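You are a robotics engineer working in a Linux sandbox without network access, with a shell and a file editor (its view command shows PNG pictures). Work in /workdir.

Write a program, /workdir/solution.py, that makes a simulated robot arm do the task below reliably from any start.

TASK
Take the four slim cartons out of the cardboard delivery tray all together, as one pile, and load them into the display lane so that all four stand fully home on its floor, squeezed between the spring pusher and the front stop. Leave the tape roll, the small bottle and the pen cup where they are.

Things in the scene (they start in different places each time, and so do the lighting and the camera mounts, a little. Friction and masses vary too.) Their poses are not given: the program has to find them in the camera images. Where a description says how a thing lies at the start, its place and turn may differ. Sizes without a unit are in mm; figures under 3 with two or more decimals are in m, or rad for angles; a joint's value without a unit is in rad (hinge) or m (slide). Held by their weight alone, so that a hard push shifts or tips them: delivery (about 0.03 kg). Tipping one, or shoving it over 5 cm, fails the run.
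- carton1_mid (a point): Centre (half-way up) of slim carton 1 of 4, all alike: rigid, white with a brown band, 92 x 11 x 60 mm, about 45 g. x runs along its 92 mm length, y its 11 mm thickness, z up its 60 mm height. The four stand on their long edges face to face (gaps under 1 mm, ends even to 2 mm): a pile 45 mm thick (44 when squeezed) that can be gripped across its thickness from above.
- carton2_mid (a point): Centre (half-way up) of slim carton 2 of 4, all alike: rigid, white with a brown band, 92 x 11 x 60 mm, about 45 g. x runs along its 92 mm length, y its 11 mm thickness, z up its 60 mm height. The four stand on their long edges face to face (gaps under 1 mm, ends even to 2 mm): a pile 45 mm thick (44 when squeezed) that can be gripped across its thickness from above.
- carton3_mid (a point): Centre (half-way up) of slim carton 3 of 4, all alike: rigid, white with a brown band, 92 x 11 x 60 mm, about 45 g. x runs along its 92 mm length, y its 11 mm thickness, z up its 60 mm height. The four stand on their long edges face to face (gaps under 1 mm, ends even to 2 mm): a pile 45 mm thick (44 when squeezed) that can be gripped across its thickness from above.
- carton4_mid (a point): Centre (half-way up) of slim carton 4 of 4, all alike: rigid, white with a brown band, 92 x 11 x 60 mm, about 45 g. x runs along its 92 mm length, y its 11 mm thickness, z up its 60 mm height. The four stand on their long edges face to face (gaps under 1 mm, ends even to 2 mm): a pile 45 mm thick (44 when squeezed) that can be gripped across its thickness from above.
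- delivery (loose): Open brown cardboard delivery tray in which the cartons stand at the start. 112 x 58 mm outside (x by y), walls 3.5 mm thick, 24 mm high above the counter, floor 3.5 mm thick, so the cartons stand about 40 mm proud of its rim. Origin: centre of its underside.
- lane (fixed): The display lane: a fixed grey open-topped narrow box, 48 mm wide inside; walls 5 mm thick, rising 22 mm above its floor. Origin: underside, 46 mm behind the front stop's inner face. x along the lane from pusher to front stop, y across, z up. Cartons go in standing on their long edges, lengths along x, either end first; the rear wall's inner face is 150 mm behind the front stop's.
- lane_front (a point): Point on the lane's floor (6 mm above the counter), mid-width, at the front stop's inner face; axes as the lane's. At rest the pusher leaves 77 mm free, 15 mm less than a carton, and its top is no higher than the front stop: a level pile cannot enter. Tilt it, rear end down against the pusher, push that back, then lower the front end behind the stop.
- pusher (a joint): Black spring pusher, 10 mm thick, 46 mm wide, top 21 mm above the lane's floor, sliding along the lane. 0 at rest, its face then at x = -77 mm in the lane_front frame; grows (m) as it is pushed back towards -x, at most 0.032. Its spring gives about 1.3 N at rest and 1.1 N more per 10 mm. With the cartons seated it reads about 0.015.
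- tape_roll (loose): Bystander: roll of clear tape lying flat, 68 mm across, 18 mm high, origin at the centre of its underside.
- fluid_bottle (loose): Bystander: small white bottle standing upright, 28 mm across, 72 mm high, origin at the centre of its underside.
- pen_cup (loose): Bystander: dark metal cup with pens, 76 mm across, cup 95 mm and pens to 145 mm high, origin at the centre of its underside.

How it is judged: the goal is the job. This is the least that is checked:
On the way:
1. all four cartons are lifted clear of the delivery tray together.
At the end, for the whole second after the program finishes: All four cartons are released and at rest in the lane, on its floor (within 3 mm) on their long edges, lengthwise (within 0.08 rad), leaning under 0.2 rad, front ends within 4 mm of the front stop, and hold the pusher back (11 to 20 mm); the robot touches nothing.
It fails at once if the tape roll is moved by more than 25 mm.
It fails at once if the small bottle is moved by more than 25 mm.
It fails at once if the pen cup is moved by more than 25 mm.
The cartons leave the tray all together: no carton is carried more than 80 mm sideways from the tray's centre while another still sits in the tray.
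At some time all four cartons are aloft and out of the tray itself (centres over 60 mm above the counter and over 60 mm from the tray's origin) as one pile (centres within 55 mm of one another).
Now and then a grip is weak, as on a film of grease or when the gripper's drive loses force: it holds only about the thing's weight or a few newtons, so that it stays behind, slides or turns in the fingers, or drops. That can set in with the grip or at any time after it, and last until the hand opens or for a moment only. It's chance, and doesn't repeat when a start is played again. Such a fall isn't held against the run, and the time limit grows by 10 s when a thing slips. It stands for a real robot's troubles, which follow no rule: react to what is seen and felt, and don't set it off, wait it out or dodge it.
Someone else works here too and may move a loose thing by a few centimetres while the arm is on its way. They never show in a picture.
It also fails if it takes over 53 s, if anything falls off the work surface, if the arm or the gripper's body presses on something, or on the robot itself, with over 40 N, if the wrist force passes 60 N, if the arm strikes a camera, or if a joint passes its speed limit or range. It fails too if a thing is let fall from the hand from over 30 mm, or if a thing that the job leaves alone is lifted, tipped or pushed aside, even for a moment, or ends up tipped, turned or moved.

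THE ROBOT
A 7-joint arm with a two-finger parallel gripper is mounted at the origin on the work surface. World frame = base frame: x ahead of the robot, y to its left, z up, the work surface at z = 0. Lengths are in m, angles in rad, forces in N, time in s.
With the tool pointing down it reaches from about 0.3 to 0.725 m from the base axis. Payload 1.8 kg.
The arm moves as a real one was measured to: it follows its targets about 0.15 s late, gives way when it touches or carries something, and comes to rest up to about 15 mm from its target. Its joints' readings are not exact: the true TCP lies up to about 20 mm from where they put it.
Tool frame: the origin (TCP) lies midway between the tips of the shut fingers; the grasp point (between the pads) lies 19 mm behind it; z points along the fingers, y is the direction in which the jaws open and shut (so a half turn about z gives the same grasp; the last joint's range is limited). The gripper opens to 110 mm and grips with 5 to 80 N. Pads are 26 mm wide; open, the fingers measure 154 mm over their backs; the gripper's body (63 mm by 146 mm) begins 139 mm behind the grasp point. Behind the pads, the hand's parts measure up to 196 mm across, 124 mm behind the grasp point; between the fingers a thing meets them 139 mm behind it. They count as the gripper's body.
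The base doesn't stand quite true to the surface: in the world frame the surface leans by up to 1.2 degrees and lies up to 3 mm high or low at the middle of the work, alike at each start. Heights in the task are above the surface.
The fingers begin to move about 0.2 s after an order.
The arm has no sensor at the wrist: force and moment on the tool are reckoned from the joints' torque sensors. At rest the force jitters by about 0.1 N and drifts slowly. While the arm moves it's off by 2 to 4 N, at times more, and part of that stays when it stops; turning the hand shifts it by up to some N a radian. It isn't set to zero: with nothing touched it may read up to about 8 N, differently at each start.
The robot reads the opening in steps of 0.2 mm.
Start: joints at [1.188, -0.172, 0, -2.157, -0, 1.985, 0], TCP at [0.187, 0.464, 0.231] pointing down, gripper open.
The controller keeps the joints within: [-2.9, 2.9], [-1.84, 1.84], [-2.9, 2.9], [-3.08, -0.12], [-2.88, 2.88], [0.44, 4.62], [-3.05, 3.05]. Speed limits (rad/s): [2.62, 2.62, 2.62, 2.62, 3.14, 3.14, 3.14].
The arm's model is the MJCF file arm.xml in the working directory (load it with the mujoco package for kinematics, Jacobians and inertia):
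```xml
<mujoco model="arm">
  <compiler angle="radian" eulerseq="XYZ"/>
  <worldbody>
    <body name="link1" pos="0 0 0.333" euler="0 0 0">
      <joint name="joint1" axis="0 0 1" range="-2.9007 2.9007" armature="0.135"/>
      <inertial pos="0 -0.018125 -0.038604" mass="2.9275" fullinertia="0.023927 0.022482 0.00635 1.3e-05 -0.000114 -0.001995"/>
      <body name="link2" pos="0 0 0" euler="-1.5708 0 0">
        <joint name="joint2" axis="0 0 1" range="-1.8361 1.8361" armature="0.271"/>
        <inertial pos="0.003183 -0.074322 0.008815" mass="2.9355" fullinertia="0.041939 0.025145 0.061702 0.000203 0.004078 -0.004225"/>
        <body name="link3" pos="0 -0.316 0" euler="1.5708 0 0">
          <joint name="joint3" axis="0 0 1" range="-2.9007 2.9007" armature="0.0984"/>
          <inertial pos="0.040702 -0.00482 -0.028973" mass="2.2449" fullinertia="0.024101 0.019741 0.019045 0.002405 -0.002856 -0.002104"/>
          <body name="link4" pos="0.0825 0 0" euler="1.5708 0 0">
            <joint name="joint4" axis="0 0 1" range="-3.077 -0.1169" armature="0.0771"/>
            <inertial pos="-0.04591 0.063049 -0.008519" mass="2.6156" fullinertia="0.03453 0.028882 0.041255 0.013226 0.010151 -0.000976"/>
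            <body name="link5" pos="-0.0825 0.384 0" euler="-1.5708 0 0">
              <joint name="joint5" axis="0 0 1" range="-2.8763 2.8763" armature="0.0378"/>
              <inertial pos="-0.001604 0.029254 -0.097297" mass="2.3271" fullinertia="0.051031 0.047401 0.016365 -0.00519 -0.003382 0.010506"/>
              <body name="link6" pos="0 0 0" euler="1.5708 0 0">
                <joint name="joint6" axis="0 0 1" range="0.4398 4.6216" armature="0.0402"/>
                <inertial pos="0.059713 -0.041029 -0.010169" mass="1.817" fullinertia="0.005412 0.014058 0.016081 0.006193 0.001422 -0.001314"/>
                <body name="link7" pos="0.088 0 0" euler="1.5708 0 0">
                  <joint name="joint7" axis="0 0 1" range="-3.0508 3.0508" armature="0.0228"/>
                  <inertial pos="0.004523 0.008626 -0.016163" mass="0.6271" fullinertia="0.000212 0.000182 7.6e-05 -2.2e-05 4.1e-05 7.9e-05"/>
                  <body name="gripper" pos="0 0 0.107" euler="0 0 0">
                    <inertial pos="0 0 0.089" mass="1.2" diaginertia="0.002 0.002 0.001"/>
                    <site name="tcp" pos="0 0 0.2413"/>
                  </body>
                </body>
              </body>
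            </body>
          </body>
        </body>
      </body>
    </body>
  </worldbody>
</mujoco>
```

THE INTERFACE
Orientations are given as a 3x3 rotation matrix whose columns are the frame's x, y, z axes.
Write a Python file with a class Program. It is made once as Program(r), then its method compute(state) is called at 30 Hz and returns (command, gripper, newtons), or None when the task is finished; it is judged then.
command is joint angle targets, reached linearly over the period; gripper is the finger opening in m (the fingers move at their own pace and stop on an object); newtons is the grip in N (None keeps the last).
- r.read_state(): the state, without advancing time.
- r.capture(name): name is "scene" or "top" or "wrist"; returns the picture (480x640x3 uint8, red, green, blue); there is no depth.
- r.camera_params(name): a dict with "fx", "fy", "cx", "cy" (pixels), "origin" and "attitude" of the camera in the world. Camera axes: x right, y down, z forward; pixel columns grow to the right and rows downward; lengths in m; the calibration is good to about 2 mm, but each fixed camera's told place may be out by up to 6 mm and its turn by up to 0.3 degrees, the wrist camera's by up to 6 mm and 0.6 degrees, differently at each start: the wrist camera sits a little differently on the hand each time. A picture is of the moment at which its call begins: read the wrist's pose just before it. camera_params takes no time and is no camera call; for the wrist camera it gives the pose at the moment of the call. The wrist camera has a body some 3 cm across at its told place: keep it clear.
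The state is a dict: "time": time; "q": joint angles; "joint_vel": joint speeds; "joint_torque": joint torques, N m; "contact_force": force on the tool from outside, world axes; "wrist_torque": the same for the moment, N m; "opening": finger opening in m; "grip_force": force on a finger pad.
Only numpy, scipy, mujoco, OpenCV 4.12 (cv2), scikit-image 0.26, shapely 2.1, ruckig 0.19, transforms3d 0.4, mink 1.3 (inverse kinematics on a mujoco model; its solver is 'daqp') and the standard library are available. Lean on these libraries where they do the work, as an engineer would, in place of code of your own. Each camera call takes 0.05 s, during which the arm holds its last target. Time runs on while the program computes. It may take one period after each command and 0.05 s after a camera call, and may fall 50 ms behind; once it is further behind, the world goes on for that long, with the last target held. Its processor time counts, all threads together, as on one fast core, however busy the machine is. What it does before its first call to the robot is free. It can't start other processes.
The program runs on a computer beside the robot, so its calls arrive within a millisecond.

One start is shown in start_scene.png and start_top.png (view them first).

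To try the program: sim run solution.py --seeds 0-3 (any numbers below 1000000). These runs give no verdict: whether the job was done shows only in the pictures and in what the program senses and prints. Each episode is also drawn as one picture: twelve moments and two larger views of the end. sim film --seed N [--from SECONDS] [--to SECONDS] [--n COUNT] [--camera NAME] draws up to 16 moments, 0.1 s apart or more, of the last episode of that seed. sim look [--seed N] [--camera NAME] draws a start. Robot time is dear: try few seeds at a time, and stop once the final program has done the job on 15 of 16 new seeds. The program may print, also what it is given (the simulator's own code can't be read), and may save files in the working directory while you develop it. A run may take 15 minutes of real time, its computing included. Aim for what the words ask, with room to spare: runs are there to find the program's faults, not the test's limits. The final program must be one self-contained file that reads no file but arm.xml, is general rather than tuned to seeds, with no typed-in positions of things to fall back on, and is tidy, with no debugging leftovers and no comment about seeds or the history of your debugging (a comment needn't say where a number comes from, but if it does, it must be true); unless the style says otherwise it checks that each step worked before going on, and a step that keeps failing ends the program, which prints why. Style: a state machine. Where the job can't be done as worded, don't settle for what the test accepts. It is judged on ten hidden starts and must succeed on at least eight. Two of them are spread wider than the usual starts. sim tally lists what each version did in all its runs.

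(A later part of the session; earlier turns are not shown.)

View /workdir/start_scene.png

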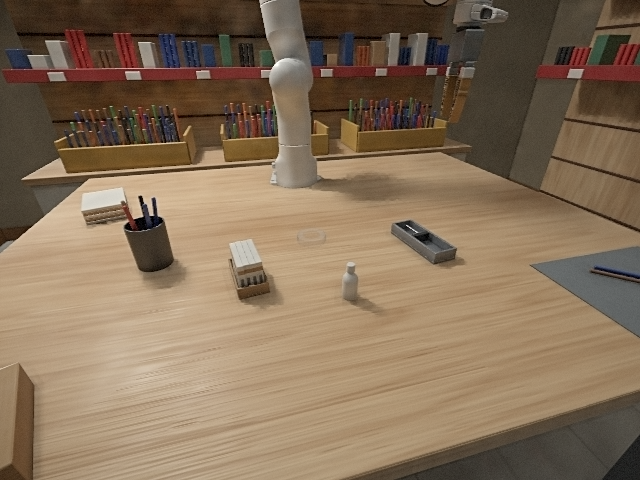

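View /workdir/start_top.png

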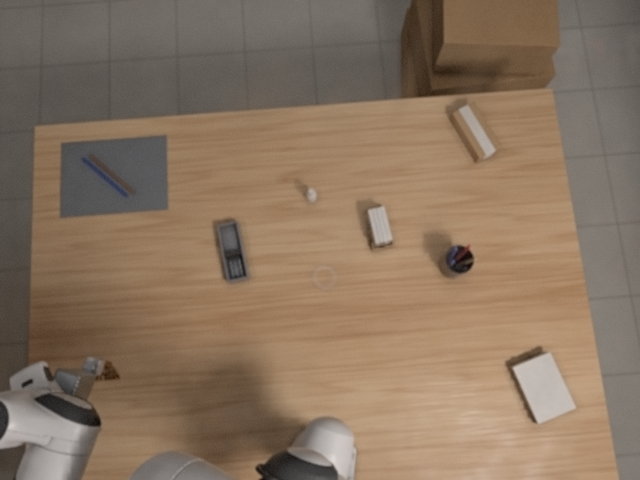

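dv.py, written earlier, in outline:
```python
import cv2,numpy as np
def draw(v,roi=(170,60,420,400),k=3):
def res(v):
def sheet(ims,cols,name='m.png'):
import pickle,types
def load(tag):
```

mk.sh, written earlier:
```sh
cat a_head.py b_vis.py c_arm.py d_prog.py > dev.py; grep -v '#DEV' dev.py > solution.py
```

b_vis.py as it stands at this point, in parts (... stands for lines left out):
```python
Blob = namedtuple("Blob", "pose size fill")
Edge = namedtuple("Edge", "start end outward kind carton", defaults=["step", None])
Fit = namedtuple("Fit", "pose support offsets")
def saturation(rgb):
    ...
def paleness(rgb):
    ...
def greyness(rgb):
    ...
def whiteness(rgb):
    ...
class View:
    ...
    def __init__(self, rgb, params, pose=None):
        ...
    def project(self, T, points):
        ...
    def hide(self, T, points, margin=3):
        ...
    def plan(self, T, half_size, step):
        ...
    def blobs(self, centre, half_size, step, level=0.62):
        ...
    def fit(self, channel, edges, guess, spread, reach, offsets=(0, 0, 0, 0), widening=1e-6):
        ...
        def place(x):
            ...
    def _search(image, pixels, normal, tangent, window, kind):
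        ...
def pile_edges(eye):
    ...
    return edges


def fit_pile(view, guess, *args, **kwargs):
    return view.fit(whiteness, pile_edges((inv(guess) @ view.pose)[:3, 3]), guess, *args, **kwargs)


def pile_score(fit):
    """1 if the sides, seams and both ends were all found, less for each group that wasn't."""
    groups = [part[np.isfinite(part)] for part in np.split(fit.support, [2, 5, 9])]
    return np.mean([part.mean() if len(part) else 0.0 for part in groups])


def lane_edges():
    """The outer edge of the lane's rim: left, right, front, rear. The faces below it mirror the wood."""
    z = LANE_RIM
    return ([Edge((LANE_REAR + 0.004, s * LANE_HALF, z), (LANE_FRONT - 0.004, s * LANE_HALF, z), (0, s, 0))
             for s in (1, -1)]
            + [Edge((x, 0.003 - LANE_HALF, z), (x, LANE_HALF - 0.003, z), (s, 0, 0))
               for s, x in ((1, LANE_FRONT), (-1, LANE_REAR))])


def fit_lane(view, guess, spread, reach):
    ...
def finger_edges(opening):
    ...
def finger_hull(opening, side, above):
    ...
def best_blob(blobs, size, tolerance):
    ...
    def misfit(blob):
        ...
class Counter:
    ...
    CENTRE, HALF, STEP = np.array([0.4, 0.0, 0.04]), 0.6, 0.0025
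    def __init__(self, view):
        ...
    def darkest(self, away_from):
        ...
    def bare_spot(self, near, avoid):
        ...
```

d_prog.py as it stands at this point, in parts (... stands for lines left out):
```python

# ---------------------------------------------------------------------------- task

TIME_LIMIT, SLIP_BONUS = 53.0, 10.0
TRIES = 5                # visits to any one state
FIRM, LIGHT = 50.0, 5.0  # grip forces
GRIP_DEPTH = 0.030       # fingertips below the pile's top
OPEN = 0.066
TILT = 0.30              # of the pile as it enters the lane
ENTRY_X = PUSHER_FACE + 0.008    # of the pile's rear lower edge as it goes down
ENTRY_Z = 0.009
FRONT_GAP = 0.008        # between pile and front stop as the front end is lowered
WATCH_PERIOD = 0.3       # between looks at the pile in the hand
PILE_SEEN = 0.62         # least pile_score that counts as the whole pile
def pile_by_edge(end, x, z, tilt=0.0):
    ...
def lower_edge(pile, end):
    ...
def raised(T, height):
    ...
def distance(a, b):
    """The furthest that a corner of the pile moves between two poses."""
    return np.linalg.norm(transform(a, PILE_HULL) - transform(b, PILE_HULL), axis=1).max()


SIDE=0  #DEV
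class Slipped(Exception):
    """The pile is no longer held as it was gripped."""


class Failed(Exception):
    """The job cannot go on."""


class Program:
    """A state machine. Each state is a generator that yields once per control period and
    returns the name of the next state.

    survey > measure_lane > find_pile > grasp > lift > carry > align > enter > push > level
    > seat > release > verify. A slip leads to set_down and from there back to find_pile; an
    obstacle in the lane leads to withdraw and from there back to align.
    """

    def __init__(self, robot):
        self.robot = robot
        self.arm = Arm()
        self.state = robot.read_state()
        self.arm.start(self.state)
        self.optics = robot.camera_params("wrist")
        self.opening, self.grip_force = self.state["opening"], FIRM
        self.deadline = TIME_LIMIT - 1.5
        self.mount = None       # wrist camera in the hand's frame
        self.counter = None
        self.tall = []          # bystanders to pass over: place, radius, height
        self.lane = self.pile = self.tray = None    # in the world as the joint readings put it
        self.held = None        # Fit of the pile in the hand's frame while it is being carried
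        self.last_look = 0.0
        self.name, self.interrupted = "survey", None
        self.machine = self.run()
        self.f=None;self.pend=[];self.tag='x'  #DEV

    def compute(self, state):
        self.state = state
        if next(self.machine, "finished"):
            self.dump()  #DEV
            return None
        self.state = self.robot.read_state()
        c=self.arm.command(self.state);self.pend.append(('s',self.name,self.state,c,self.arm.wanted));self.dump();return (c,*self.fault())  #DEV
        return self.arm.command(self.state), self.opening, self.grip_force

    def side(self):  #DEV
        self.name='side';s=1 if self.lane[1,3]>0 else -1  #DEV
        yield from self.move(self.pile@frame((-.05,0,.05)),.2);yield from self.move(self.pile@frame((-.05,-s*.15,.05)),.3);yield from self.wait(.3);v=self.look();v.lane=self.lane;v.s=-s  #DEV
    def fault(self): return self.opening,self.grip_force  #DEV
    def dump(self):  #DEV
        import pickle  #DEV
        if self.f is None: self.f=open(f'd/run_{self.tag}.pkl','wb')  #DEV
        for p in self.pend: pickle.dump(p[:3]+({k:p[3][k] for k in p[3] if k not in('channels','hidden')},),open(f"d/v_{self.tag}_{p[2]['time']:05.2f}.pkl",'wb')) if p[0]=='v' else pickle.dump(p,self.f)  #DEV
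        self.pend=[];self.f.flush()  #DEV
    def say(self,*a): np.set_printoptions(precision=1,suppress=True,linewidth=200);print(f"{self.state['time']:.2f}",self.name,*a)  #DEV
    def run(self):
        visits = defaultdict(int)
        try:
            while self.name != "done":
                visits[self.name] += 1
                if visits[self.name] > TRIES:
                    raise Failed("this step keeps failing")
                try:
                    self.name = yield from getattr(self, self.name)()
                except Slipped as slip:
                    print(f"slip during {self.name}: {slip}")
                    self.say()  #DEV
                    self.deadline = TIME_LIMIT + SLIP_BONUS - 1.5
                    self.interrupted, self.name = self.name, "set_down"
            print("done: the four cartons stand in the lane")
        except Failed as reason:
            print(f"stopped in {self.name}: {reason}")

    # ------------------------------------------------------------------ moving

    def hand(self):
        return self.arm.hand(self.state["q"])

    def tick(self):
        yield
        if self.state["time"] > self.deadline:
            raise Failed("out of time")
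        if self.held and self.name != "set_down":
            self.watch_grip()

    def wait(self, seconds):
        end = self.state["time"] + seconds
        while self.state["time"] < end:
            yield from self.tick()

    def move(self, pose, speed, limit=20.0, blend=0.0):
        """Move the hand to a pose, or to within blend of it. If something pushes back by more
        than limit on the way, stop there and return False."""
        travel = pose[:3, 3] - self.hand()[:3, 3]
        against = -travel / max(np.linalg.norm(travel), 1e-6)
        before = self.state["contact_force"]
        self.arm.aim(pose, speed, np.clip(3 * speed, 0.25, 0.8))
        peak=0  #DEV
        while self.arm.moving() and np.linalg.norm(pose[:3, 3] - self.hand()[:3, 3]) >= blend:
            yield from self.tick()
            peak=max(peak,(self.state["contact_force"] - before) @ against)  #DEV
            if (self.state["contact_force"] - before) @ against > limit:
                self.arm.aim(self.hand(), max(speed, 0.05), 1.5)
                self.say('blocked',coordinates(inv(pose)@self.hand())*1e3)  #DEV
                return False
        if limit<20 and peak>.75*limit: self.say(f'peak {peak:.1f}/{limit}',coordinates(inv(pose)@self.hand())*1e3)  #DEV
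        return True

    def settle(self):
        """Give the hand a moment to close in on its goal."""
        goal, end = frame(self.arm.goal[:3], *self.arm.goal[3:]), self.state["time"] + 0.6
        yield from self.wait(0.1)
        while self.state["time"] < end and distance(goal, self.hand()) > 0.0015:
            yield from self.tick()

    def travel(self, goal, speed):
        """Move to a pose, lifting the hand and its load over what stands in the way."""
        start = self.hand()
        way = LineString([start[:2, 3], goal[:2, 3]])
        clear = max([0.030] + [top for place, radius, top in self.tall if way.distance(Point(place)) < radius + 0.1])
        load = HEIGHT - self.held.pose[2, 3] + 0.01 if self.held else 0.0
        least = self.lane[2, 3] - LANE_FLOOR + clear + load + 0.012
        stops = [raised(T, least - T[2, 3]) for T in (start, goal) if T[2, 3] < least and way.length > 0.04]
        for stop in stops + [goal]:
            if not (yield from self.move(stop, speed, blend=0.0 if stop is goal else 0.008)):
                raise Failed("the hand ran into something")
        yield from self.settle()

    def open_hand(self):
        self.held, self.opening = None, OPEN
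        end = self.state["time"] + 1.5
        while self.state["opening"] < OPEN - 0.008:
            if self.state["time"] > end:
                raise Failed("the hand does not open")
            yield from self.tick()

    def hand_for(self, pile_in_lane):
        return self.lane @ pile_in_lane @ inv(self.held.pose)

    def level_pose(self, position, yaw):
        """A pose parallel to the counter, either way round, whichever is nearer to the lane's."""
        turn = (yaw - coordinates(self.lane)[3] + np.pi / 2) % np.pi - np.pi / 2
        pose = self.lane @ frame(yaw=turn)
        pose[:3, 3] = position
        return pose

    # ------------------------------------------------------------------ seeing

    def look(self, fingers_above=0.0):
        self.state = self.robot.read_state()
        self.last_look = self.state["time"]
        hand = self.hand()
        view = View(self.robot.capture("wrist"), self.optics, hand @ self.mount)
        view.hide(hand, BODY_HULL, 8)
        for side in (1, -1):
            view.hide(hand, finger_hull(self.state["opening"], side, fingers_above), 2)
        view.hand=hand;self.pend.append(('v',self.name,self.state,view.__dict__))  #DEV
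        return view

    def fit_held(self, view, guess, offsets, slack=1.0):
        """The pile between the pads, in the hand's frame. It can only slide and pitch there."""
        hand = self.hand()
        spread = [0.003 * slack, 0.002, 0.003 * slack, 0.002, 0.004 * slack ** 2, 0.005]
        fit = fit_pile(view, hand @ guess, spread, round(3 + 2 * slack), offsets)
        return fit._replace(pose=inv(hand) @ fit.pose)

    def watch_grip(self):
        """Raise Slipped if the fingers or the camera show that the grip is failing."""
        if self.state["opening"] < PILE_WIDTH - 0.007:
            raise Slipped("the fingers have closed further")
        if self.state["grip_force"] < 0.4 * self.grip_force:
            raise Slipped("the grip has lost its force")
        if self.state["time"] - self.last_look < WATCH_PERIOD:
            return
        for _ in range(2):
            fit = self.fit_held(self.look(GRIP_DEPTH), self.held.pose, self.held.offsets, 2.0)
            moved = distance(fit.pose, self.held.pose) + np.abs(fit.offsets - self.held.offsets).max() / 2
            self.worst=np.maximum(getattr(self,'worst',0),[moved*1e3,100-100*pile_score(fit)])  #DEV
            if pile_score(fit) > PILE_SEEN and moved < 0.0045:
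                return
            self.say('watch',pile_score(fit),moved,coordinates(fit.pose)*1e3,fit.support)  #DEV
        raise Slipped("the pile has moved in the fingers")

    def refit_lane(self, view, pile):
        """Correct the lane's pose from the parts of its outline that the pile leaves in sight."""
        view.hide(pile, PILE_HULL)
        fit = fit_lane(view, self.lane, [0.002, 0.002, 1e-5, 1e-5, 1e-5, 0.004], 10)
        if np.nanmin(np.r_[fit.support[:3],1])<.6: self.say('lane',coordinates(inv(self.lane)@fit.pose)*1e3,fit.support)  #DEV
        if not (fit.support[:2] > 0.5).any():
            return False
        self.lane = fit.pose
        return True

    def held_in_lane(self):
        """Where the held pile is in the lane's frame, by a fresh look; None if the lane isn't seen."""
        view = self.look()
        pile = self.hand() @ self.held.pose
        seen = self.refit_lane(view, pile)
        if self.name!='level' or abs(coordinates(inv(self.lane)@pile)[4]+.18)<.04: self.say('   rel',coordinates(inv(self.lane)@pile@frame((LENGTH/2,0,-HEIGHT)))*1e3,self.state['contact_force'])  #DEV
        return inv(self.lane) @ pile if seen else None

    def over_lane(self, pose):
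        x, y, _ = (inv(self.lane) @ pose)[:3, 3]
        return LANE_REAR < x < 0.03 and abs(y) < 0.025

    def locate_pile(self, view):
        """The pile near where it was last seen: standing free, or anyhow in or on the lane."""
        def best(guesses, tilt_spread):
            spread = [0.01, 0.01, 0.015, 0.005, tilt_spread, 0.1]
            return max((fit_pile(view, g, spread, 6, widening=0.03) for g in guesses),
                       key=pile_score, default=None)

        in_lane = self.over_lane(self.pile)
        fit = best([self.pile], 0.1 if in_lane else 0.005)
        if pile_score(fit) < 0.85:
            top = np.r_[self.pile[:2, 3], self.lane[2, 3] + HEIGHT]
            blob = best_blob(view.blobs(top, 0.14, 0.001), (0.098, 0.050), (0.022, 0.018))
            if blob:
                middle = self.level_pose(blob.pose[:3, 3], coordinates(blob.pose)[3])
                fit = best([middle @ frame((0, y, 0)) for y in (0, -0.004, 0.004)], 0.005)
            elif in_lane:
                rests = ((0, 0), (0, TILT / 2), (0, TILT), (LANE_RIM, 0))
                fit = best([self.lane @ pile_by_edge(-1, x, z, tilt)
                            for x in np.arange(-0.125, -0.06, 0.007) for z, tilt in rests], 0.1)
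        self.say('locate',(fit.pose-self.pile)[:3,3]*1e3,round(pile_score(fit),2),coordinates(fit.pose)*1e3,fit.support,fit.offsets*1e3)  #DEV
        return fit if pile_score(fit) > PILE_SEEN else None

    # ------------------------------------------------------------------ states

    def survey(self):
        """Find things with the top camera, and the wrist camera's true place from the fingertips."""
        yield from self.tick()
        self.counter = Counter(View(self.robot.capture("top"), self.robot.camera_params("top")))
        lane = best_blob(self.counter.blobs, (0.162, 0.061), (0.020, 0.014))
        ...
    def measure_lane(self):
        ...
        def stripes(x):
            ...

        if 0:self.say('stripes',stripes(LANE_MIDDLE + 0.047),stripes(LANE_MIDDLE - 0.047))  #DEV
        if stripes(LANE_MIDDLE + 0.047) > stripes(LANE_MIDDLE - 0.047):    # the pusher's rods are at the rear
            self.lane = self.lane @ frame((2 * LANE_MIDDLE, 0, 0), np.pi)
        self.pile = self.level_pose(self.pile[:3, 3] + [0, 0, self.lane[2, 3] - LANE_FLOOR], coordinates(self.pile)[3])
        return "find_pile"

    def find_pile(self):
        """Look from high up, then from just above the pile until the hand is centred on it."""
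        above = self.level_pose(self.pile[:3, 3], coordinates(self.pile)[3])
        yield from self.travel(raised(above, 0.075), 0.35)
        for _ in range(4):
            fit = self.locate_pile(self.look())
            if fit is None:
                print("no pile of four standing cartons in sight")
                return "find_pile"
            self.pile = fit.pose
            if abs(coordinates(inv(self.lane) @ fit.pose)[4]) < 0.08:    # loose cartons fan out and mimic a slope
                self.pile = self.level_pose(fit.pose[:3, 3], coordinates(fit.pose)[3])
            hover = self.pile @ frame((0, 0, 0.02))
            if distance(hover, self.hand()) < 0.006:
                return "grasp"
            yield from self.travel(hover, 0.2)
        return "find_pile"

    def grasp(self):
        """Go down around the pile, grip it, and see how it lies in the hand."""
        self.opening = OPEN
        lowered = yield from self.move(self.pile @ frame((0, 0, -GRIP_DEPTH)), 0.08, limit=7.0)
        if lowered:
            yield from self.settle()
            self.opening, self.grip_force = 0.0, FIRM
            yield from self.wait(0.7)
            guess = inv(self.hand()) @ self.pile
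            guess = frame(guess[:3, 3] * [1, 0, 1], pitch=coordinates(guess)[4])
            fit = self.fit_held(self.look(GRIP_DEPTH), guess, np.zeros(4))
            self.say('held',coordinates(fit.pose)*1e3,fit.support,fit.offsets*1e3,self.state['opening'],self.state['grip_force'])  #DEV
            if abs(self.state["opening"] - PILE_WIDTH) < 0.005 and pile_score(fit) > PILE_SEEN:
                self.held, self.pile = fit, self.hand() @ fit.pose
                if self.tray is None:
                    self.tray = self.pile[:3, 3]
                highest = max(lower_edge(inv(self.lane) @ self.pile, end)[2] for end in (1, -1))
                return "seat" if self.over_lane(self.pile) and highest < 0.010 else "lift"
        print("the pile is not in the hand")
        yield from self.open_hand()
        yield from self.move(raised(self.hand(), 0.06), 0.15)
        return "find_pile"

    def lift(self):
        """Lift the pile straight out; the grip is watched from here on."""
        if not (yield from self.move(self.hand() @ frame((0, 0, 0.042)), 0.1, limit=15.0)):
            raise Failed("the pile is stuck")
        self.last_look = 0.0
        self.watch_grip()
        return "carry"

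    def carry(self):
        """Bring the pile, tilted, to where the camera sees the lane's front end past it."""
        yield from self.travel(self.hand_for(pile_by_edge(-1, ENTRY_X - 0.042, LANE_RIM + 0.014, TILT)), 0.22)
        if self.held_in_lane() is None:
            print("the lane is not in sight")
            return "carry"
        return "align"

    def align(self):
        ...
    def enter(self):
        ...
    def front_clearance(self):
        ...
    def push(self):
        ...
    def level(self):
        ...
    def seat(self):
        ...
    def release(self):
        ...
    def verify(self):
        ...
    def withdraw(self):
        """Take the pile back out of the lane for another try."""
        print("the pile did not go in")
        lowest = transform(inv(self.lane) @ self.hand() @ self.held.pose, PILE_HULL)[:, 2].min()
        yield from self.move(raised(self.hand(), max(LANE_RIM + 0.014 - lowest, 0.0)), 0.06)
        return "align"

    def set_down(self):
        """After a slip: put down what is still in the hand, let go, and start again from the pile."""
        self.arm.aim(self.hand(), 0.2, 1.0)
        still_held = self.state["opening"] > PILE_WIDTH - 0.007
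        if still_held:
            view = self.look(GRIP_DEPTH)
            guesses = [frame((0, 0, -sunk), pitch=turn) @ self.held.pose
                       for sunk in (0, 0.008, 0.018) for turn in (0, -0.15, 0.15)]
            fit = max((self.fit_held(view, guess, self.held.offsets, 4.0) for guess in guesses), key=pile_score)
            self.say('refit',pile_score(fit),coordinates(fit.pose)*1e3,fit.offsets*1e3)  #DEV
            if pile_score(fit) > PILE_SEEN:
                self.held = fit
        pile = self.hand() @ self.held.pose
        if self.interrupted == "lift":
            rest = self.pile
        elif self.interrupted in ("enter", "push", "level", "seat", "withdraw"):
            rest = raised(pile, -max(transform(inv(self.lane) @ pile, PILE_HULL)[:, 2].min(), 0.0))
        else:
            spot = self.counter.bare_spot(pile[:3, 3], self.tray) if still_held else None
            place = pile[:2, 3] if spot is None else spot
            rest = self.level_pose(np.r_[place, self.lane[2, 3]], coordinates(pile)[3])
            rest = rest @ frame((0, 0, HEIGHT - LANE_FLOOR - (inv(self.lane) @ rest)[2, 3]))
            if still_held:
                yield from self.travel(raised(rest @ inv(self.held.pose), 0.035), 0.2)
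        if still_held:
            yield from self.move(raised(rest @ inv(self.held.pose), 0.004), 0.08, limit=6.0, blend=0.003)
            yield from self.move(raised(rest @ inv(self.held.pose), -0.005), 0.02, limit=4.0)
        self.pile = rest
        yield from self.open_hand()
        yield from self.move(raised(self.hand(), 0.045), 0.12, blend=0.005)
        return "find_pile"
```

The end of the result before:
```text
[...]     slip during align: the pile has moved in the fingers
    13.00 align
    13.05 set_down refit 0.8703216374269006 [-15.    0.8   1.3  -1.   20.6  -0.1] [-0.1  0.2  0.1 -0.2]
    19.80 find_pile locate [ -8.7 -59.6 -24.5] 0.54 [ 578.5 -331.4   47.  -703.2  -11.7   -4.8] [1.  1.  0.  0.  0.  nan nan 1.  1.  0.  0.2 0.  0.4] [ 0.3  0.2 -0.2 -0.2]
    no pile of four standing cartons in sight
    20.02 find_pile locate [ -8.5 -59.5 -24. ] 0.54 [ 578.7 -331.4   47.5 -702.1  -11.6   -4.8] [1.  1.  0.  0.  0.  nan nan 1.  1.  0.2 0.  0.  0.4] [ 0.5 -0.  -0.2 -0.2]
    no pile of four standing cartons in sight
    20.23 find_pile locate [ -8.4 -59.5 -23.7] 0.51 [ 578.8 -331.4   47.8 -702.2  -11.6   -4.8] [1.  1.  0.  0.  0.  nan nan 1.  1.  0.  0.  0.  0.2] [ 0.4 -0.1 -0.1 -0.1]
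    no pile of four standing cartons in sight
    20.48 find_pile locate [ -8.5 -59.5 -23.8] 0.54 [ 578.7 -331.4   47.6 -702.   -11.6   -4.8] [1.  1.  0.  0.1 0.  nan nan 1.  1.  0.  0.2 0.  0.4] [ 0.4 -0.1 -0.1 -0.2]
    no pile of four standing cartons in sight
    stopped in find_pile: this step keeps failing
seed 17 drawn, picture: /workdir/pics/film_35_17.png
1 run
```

```bash
cd /workdir; python -c "
from dv import *
show('492_245',13.5,22.5,n=12,k=2,roi=(205,90,385,430),cols=6);import os;os.rename('m.png','m2.png')
show('631_-160',12.3,20,n=12,k=1,roi=(100,0,560,430),cols=4)"
```

View /workdir/m2.png

View /workdir/m.png

View /workdir/pics/film_35_17.png

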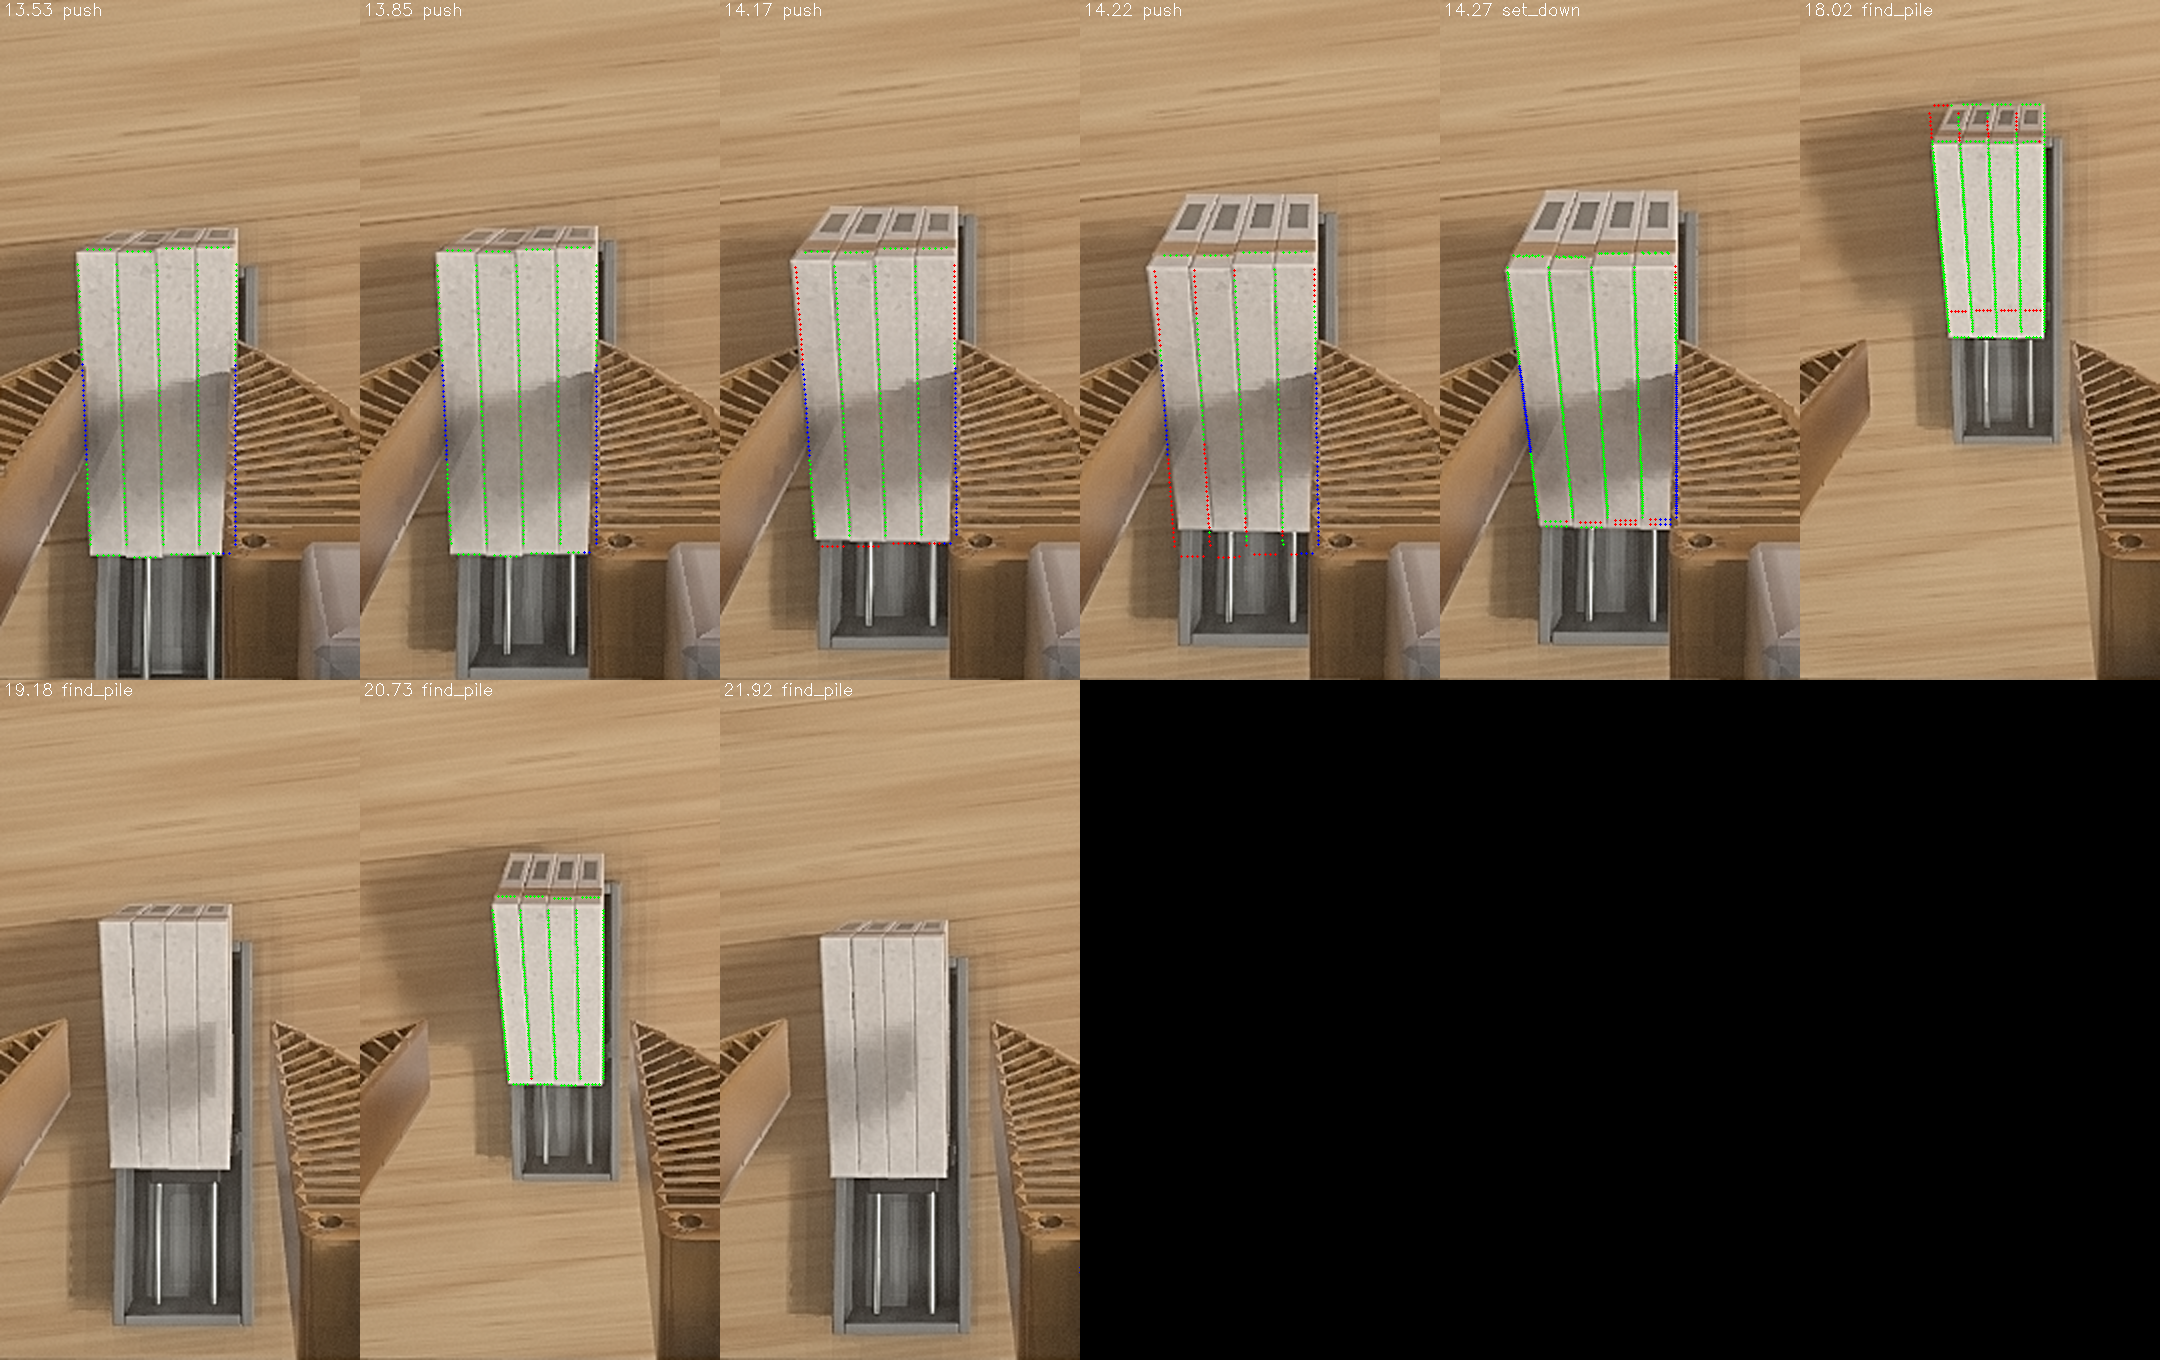

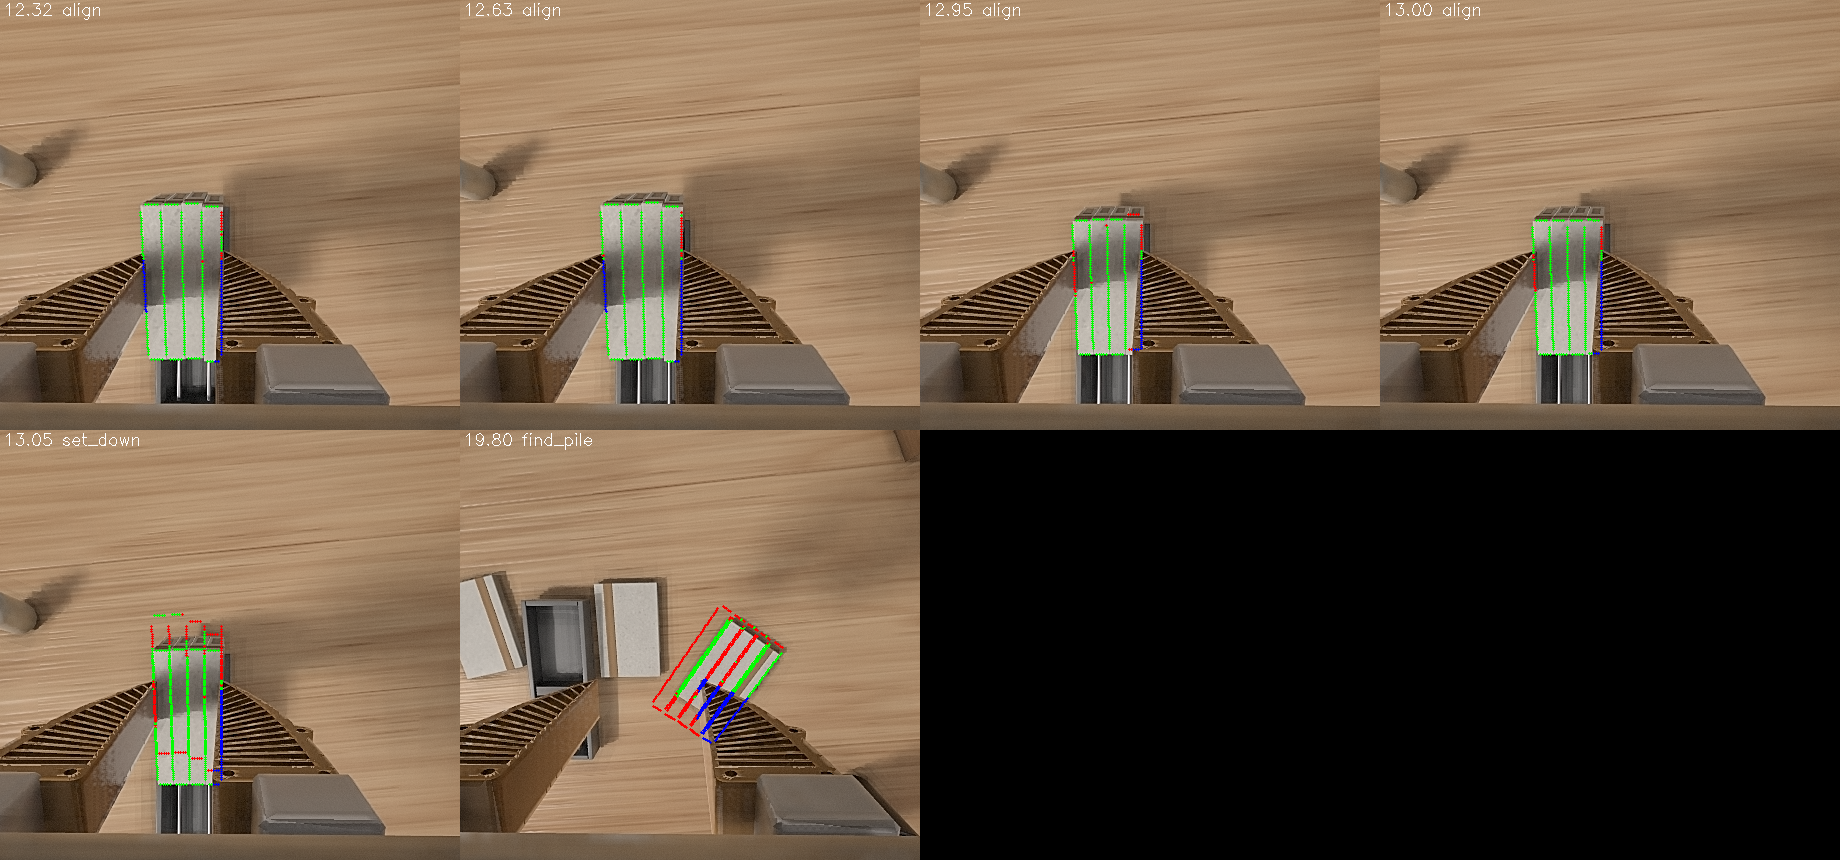

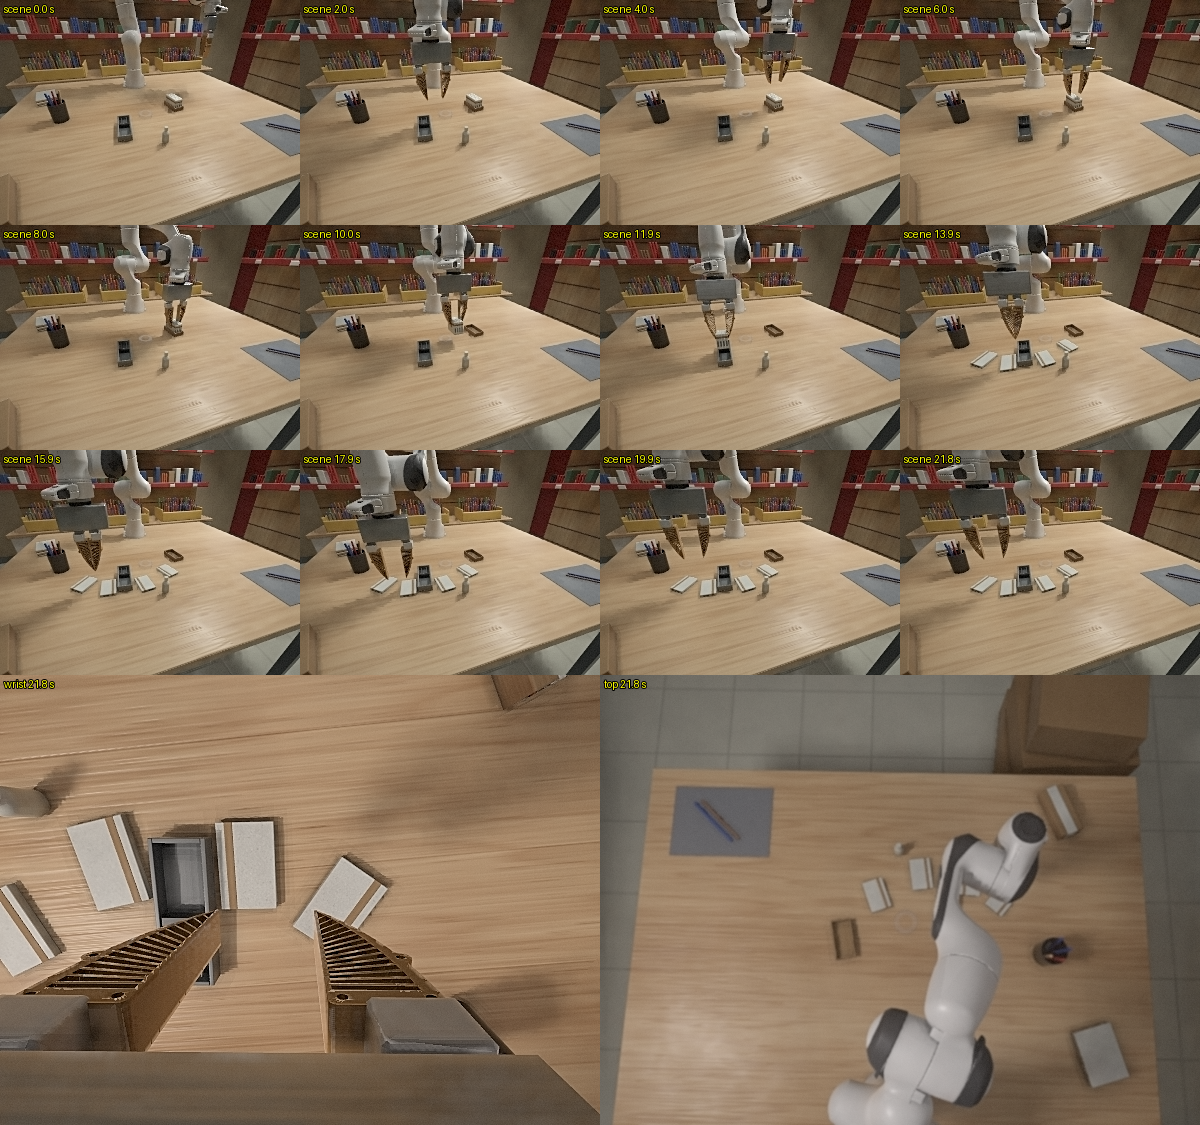

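```bash
cd /workdir; python - <<'E'
s=open('b_vis.py').read()
i=s.index('def pile_score');j=s.index('def lane_edges')
s=s[:i]+'''def pile_score(fit):
    """1 if the sides, seams and both ends were all found, less for each that wasn't, 0 without seams."""
    groups = [part[np.isfinite(part)] for part in np.split(fit.support, [2, 5, 9])]
    sides, seams, rear, front = (part.mean() if len(part) else 0.0 for part in groups)
    return (sides + seams + rear + front) / 4 * min(2 * seams, 1.0)


'''+s[j:]
open('b_vis.py','w').write(s)
s=open('d_prog.py').read()
s=s.replace("FIRM, LIGHT = 50.0, 5.0  # grip forces","FIRM, GENTLE, LIGHT = 35.0, 12.0, 5.0    # grip forces")
s=s.replace('''                    self.interrupted, self.name = self.name, "set_down"''','''                    if self.name != "set_down":
                        self.interrupted, self.name = self.name, "set_down"''')
s=s.replace('''        if self.held and self.name != "set_down":
            self.watch_grip()
''','''        if self.held and self.name != "set_down":
            self.watch_grip()
        elif self.held and self.state["opening"] < THICKNESS / 2:
            raise Slipped("the pile has fallen")
''')
i=s.index('    def locate_pile');j=s.index("        self.say('locate'")
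s=s[:i]+'''    def pile_guesses(self, view):
        """Ever wider sets of guesses at the pile's pose: where it was last seen, near there,
        wherever a white patch of its size is, and in the ways it can rest in the lane."""
        yield [self.pile]
        yield [self.pile @ frame((x, 0, z)) for x in (-0.008, 0, 0.008) for z in (-0.012, 0, 0.012)]
        top = np.r_[self.pile[:2, 3], self.lane[2, 3] + HEIGHT]
        blob = best_blob(view.blobs(top, 0.14, 0.001), (0.098, 0.050), (0.022, 0.018))
        if blob:
            middle = self.level_pose(blob.pose[:3, 3], coordinates(blob.pose)[3])
            yield [middle @ frame((x, y, 0)) for x in (0, -0.006, 0.006) for y in (0, -0.004, 0.004)]
        if self.over_lane(self.pile, 0.06):
            for z, tilt in ((0, TILT), (0, 0), (0, TILT / 2), (LANE_RIM, 0), (LANE_RIM, -TILT * 0.7)):
                yield [self.lane @ pile_by_edge(-1, x, z, tilt) for x in np.arange(-0.130, -0.055, 0.007)]

    def locate_pile(self, view):
        """Fit the loose pile; None unless all four cartons show, standing face to face."""
        fits = []
        for guesses in self.pile_guesses(view):
            for guess in guesses:
                spread = [0.01, 0.01, 0.01, 0.005, 0.05 if self.over_lane(guess) else 0.005, 0.1]
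                fits.append(fit_pile(view, guess, spread, 6, widening=0.01))
            fit = max(fits, key=pile_score)
            if pile_score(fit) > 0.85:
                break
'''+s[j:]
s=s.replace('''    def over_lane(self, pose):''','''    def over_lane(self, pose, aside=0.025):''').replace("abs(y) < 0.025","abs(y) < aside")
i=s.index('    def find_pile');j=s.index("    def grasp(")
s=s[:i]+'''    def find_pile(self):
        """Look for the pile from high up and behind it, where the fingers don't hide it."""
        last_seen = self.level_pose(self.pile[:3, 3], coordinates(self.pile)[3])
        for vantage in ((-0.04, 0, 0.075), (-0.09, -0.02, 0.13), (0, 0.02, 0.15)):
            yield from self.travel(last_seen @ frame(vantage), 0.35)
            if self.update_pile():
                return "approach"
        raise Failed("no pile of four standing cartons is in sight")

    def approach(self):
        """Centre the open hand just above the pile, checking from there that it hasn't moved."""
        for _ in range(3):
            yield from self.travel(self.pile @ frame((0, 0, 0.02)), 0.2)
            if not self.update_pile():
                break
            if distance(self.pile @ frame((0, 0, 0.02)), self.hand()) < 0.007:
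                return "grasp"
        return "find_pile"

'''+s[j:]
s=s.replace('''    # ------------------------------------------------------------------ states
''','''    def update_pile(self):
        fit = self.locate_pile(self.look())
        if fit is not None:
            self.pile = fit.pose
            if abs(coordinates(inv(self.lane) @ fit.pose)[4]) < 0.08:    # loose cartons fan out and mimic a slope
                self.pile = self.level_pose(fit.pose[:3, 3], coordinates(fit.pose)[3])
        return fit is not None

    # ------------------------------------------------------------------ states
''')
s=s.replace('''    survey > measure_lane > find_pile > grasp > lift > carry > align > enter > push > level
    > seat > release > verify.''','''    survey > measure_lane > find_pile > approach > grasp > lift > carry > align > enter > push
    > level > seat > release > verify.''')
s=s.replace("TILT)), 0.22)","TILT)), 0.3)")
s=s.replace("frame((0, 0, 0.042)), 0.1, limit=15.0)","frame((0, 0, 0.045)), 0.1, limit=15.0, blend=0.005)")
i=s.index('    def set_down(')
s=s[:i]+'''    def set_down(self):
        """After a slip: put down what is still in the hand, let go, and start again from the pile."""
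        self.arm.aim(self.hand(), 0.3, 1.2)
        guesses = [frame((x, 0, -sunk), pitch=turn) @ self.held.pose for sunk in (0, 0.01, 0.02, 0.03)
                   for x, turn in ((0, 0), (-0.01, 0), (0, -0.2), (0, 0.2))]
        held, self.held = self.held, None
        yield from self.wait(0.15)
        view = self.look(GRIP_DEPTH)
        hand = self.hand()
        fit = max((self.fit_held(view, guess, held.offsets, 4.0) for guess in guesses), key=pile_score)
        self.say('refit',pile_score(fit),coordinates(fit.pose)*1e3,fit.offsets*1e3)  #DEV
        if pile_score(fit) > PILE_SEEN:
            held = fit
        yield from self.tick()
        pile = hand @ held.pose
        if self.state["opening"] > THICKNESS / 2:
            self.held = held
            if held.pose[2, 3] < GRIP_DEPTH / 2:    # a hard pinch at the top edge would burst the pile
                self.grip_force = GENTLE
        rest = self.resting_place(pile)
        if self.held and pile[2, 3] > rest[2, 3] + 0.003:
            goal = rest @ inv(held.pose)
            if np.linalg.norm(rest[:2, 3] - pile[:2, 3]) > 0.04:
                yield from self.travel(raised(goal, 0.035), 0.25)
            if (yield from self.move(raised(goal, 0.004), 0.08, limit=6.0, blend=0.003)):
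                yield from self.move(raised(goal, -0.005), 0.02, limit=4.0)
        self.pile = rest
        yield from self.open_hand()
        yield from self.move(self.hand() @ frame((0, 0, 0.045)), 0.12, blend=0.005)
        return "find_pile"

    def resting_place(self, pile):
        """Where a slipping pile is to stand: where it was picked up, in the lane if it is already
        lined up with that or lies on it, or else on the nearest bare spot of the counter."""
        if self.interrupted == "lift":
            return self.pile
        in_lane = inv(self.lane) @ pile
        lowest = transform(in_lane, PILE_HULL)[:, 2].min()
        if self.over_lane(pile) and (self.interrupted != "carry" or lowest < LANE_RIM + 0.004):
            x, _, z, _, pitch, _ = coordinates(in_lane)
            return self.lane @ frame((x, 0, z - max(lowest, 0.0)), pitch=pitch)
        spot = self.counter.bare_spot(pile[:3, 3], self.tray) if self.held else None
        rest = self.level_pose(np.r_[pile[:2, 3] if spot is None else spot, 0], coordinates(pile)[3])
        return raised(rest, HEIGHT - LANE_FLOOR - (inv(self.lane) @ rest)[2, 3])
'''
open('d_prog.py','w').write(s)
E
cat > t13.py <<'E'
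exec(open('dev.py').read())
from dv import *
import time
S,V=load('492_245')
P=Program.__new__(Program);P.lane=frame((.5101,.2568,.0156),-.1157,-.0292,.0215)@frame((-.002,.003,0));P.pile=P.lane@pile_by_edge(-1,-.09,0,.55);P.name=''
for n,st,w in V:
    if n!='find_pile' or st['time']<15:continue
    v=View(w.rgb,dict(fx=w.K[0,0],fy=w.K[1,1],cx=w.K[0,2],cy=w.K[1,2]),w.pose);P.state=st
    t=time.time();f=P.locate_pile(v);P.pile=f.pose;r=inv(P.lane)@f.pose;print(lower_edge(r,-1)*1e3,lower_edge(r,1)*1e3,time.time()-t)
E
sh mk.sh; python t13.py
```

```text
18.02  locate [43.  -5.8  1.7] 0.99 [ 467.5  262.4   90.1 -125.  -377.2   23.6] [1.  1.  1.  1.  1.  1.  1.  1.  1.  0.8 1.  1.  1. ] [-0.1 -0.3  0.3  0.1]
[-61.5  -0.7   3.6] [24.9 -0.8 35. ] 0.12188053131103516
19.18  locate [-5.5  3.4  0.9] 1.0 [ 462.   265.8   91.  -130.8 -406.4   25.2] [1. 1. 1. 1. 1. 1. 1. 1. 1. 1. 1. 1. 1.] [ 0.1 -0.1 -0.   0.1]
[-65.3   2.2   4. ] [20.2  1.7 37.9] 0.055960893630981445
20.73  locate [ 8.1 -4.5  3. ] 1.0 [ 470.1  261.3   94.  -122.  -358.1   21.2] [1. 1. 1. 1. 1. 1. 1. 1. 1. 1. 1. 1. 1.] [-0.1 -0.3  0.2  0.2]
[-60.1  -1.6   7.9] [27.  -1.5 37.6] 0.00845026969909668
21.92  locate [-8.5  4.6 -2. ] 1.0 [ 461.6  265.9   92.  -132.  -416.8   24.3] [1. 1. 1. 1. 1. 1. 1. 1. 1. 1. 1. 1. 1.] [ 0.2 -0.1 -0.1  0. ]
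[-64.9   2.3   4.8] [20.3  1.7 39.6] 0.05420994758605957
23.50  locate [ 6.9 -4.5  0.9] 0.96 [ 468.5  261.4   93.  -128.5 -400.5   22.4] [1.  1.  1.  1.  1.  1.  1.  1.  1.  1.  0.8 0.8 0.8] [-0.1 -0.1  0.1  0.2]
[-58.6  -1.5   5.9] [27.1 -1.9 39.3] 0.00803375244140625
24.72  locate [-7.4  4.6  0.1] 1.0 [ 461.1  266.    93.  -135.2 -429.5   24.5] [1.  1.  1.  1.  0.9 1.  1.  1.  1.  1.  1.  1.  1. ] [ 0.1 -0.1 -0.1  0.1]
[-64.4   2.4   5.6] [20.4  1.5 41.5] 0.05504488945007324
26.30  locate [ 9.4 -5.   1.9] 1.0 [ 470.5  261.    94.9 -123.4 -364.8   19.1] [1. 1. 1. 1. 1. 1. 1. 1. 1. 1. 1. 1. 1.] [-0.  -0.2  0.1  0.1]
[-59.1  -1.9   8.6] [27.7 -1.9 38.9] 0.053743600845336914
27.48  locate [-6.6  4.   5. ] 0.95 [ 464.   264.9   99.8 -114.6 -326.3   14.7] [1.  1.  1.  1.  1.  1.  1.  1.  1.  1.  1.  1.  0.2] [-0.1 -0.1  0.   0.1]
[-68.7   0.9  14.7] [19.3  1.6 41.6] 0.05382227897644043
```

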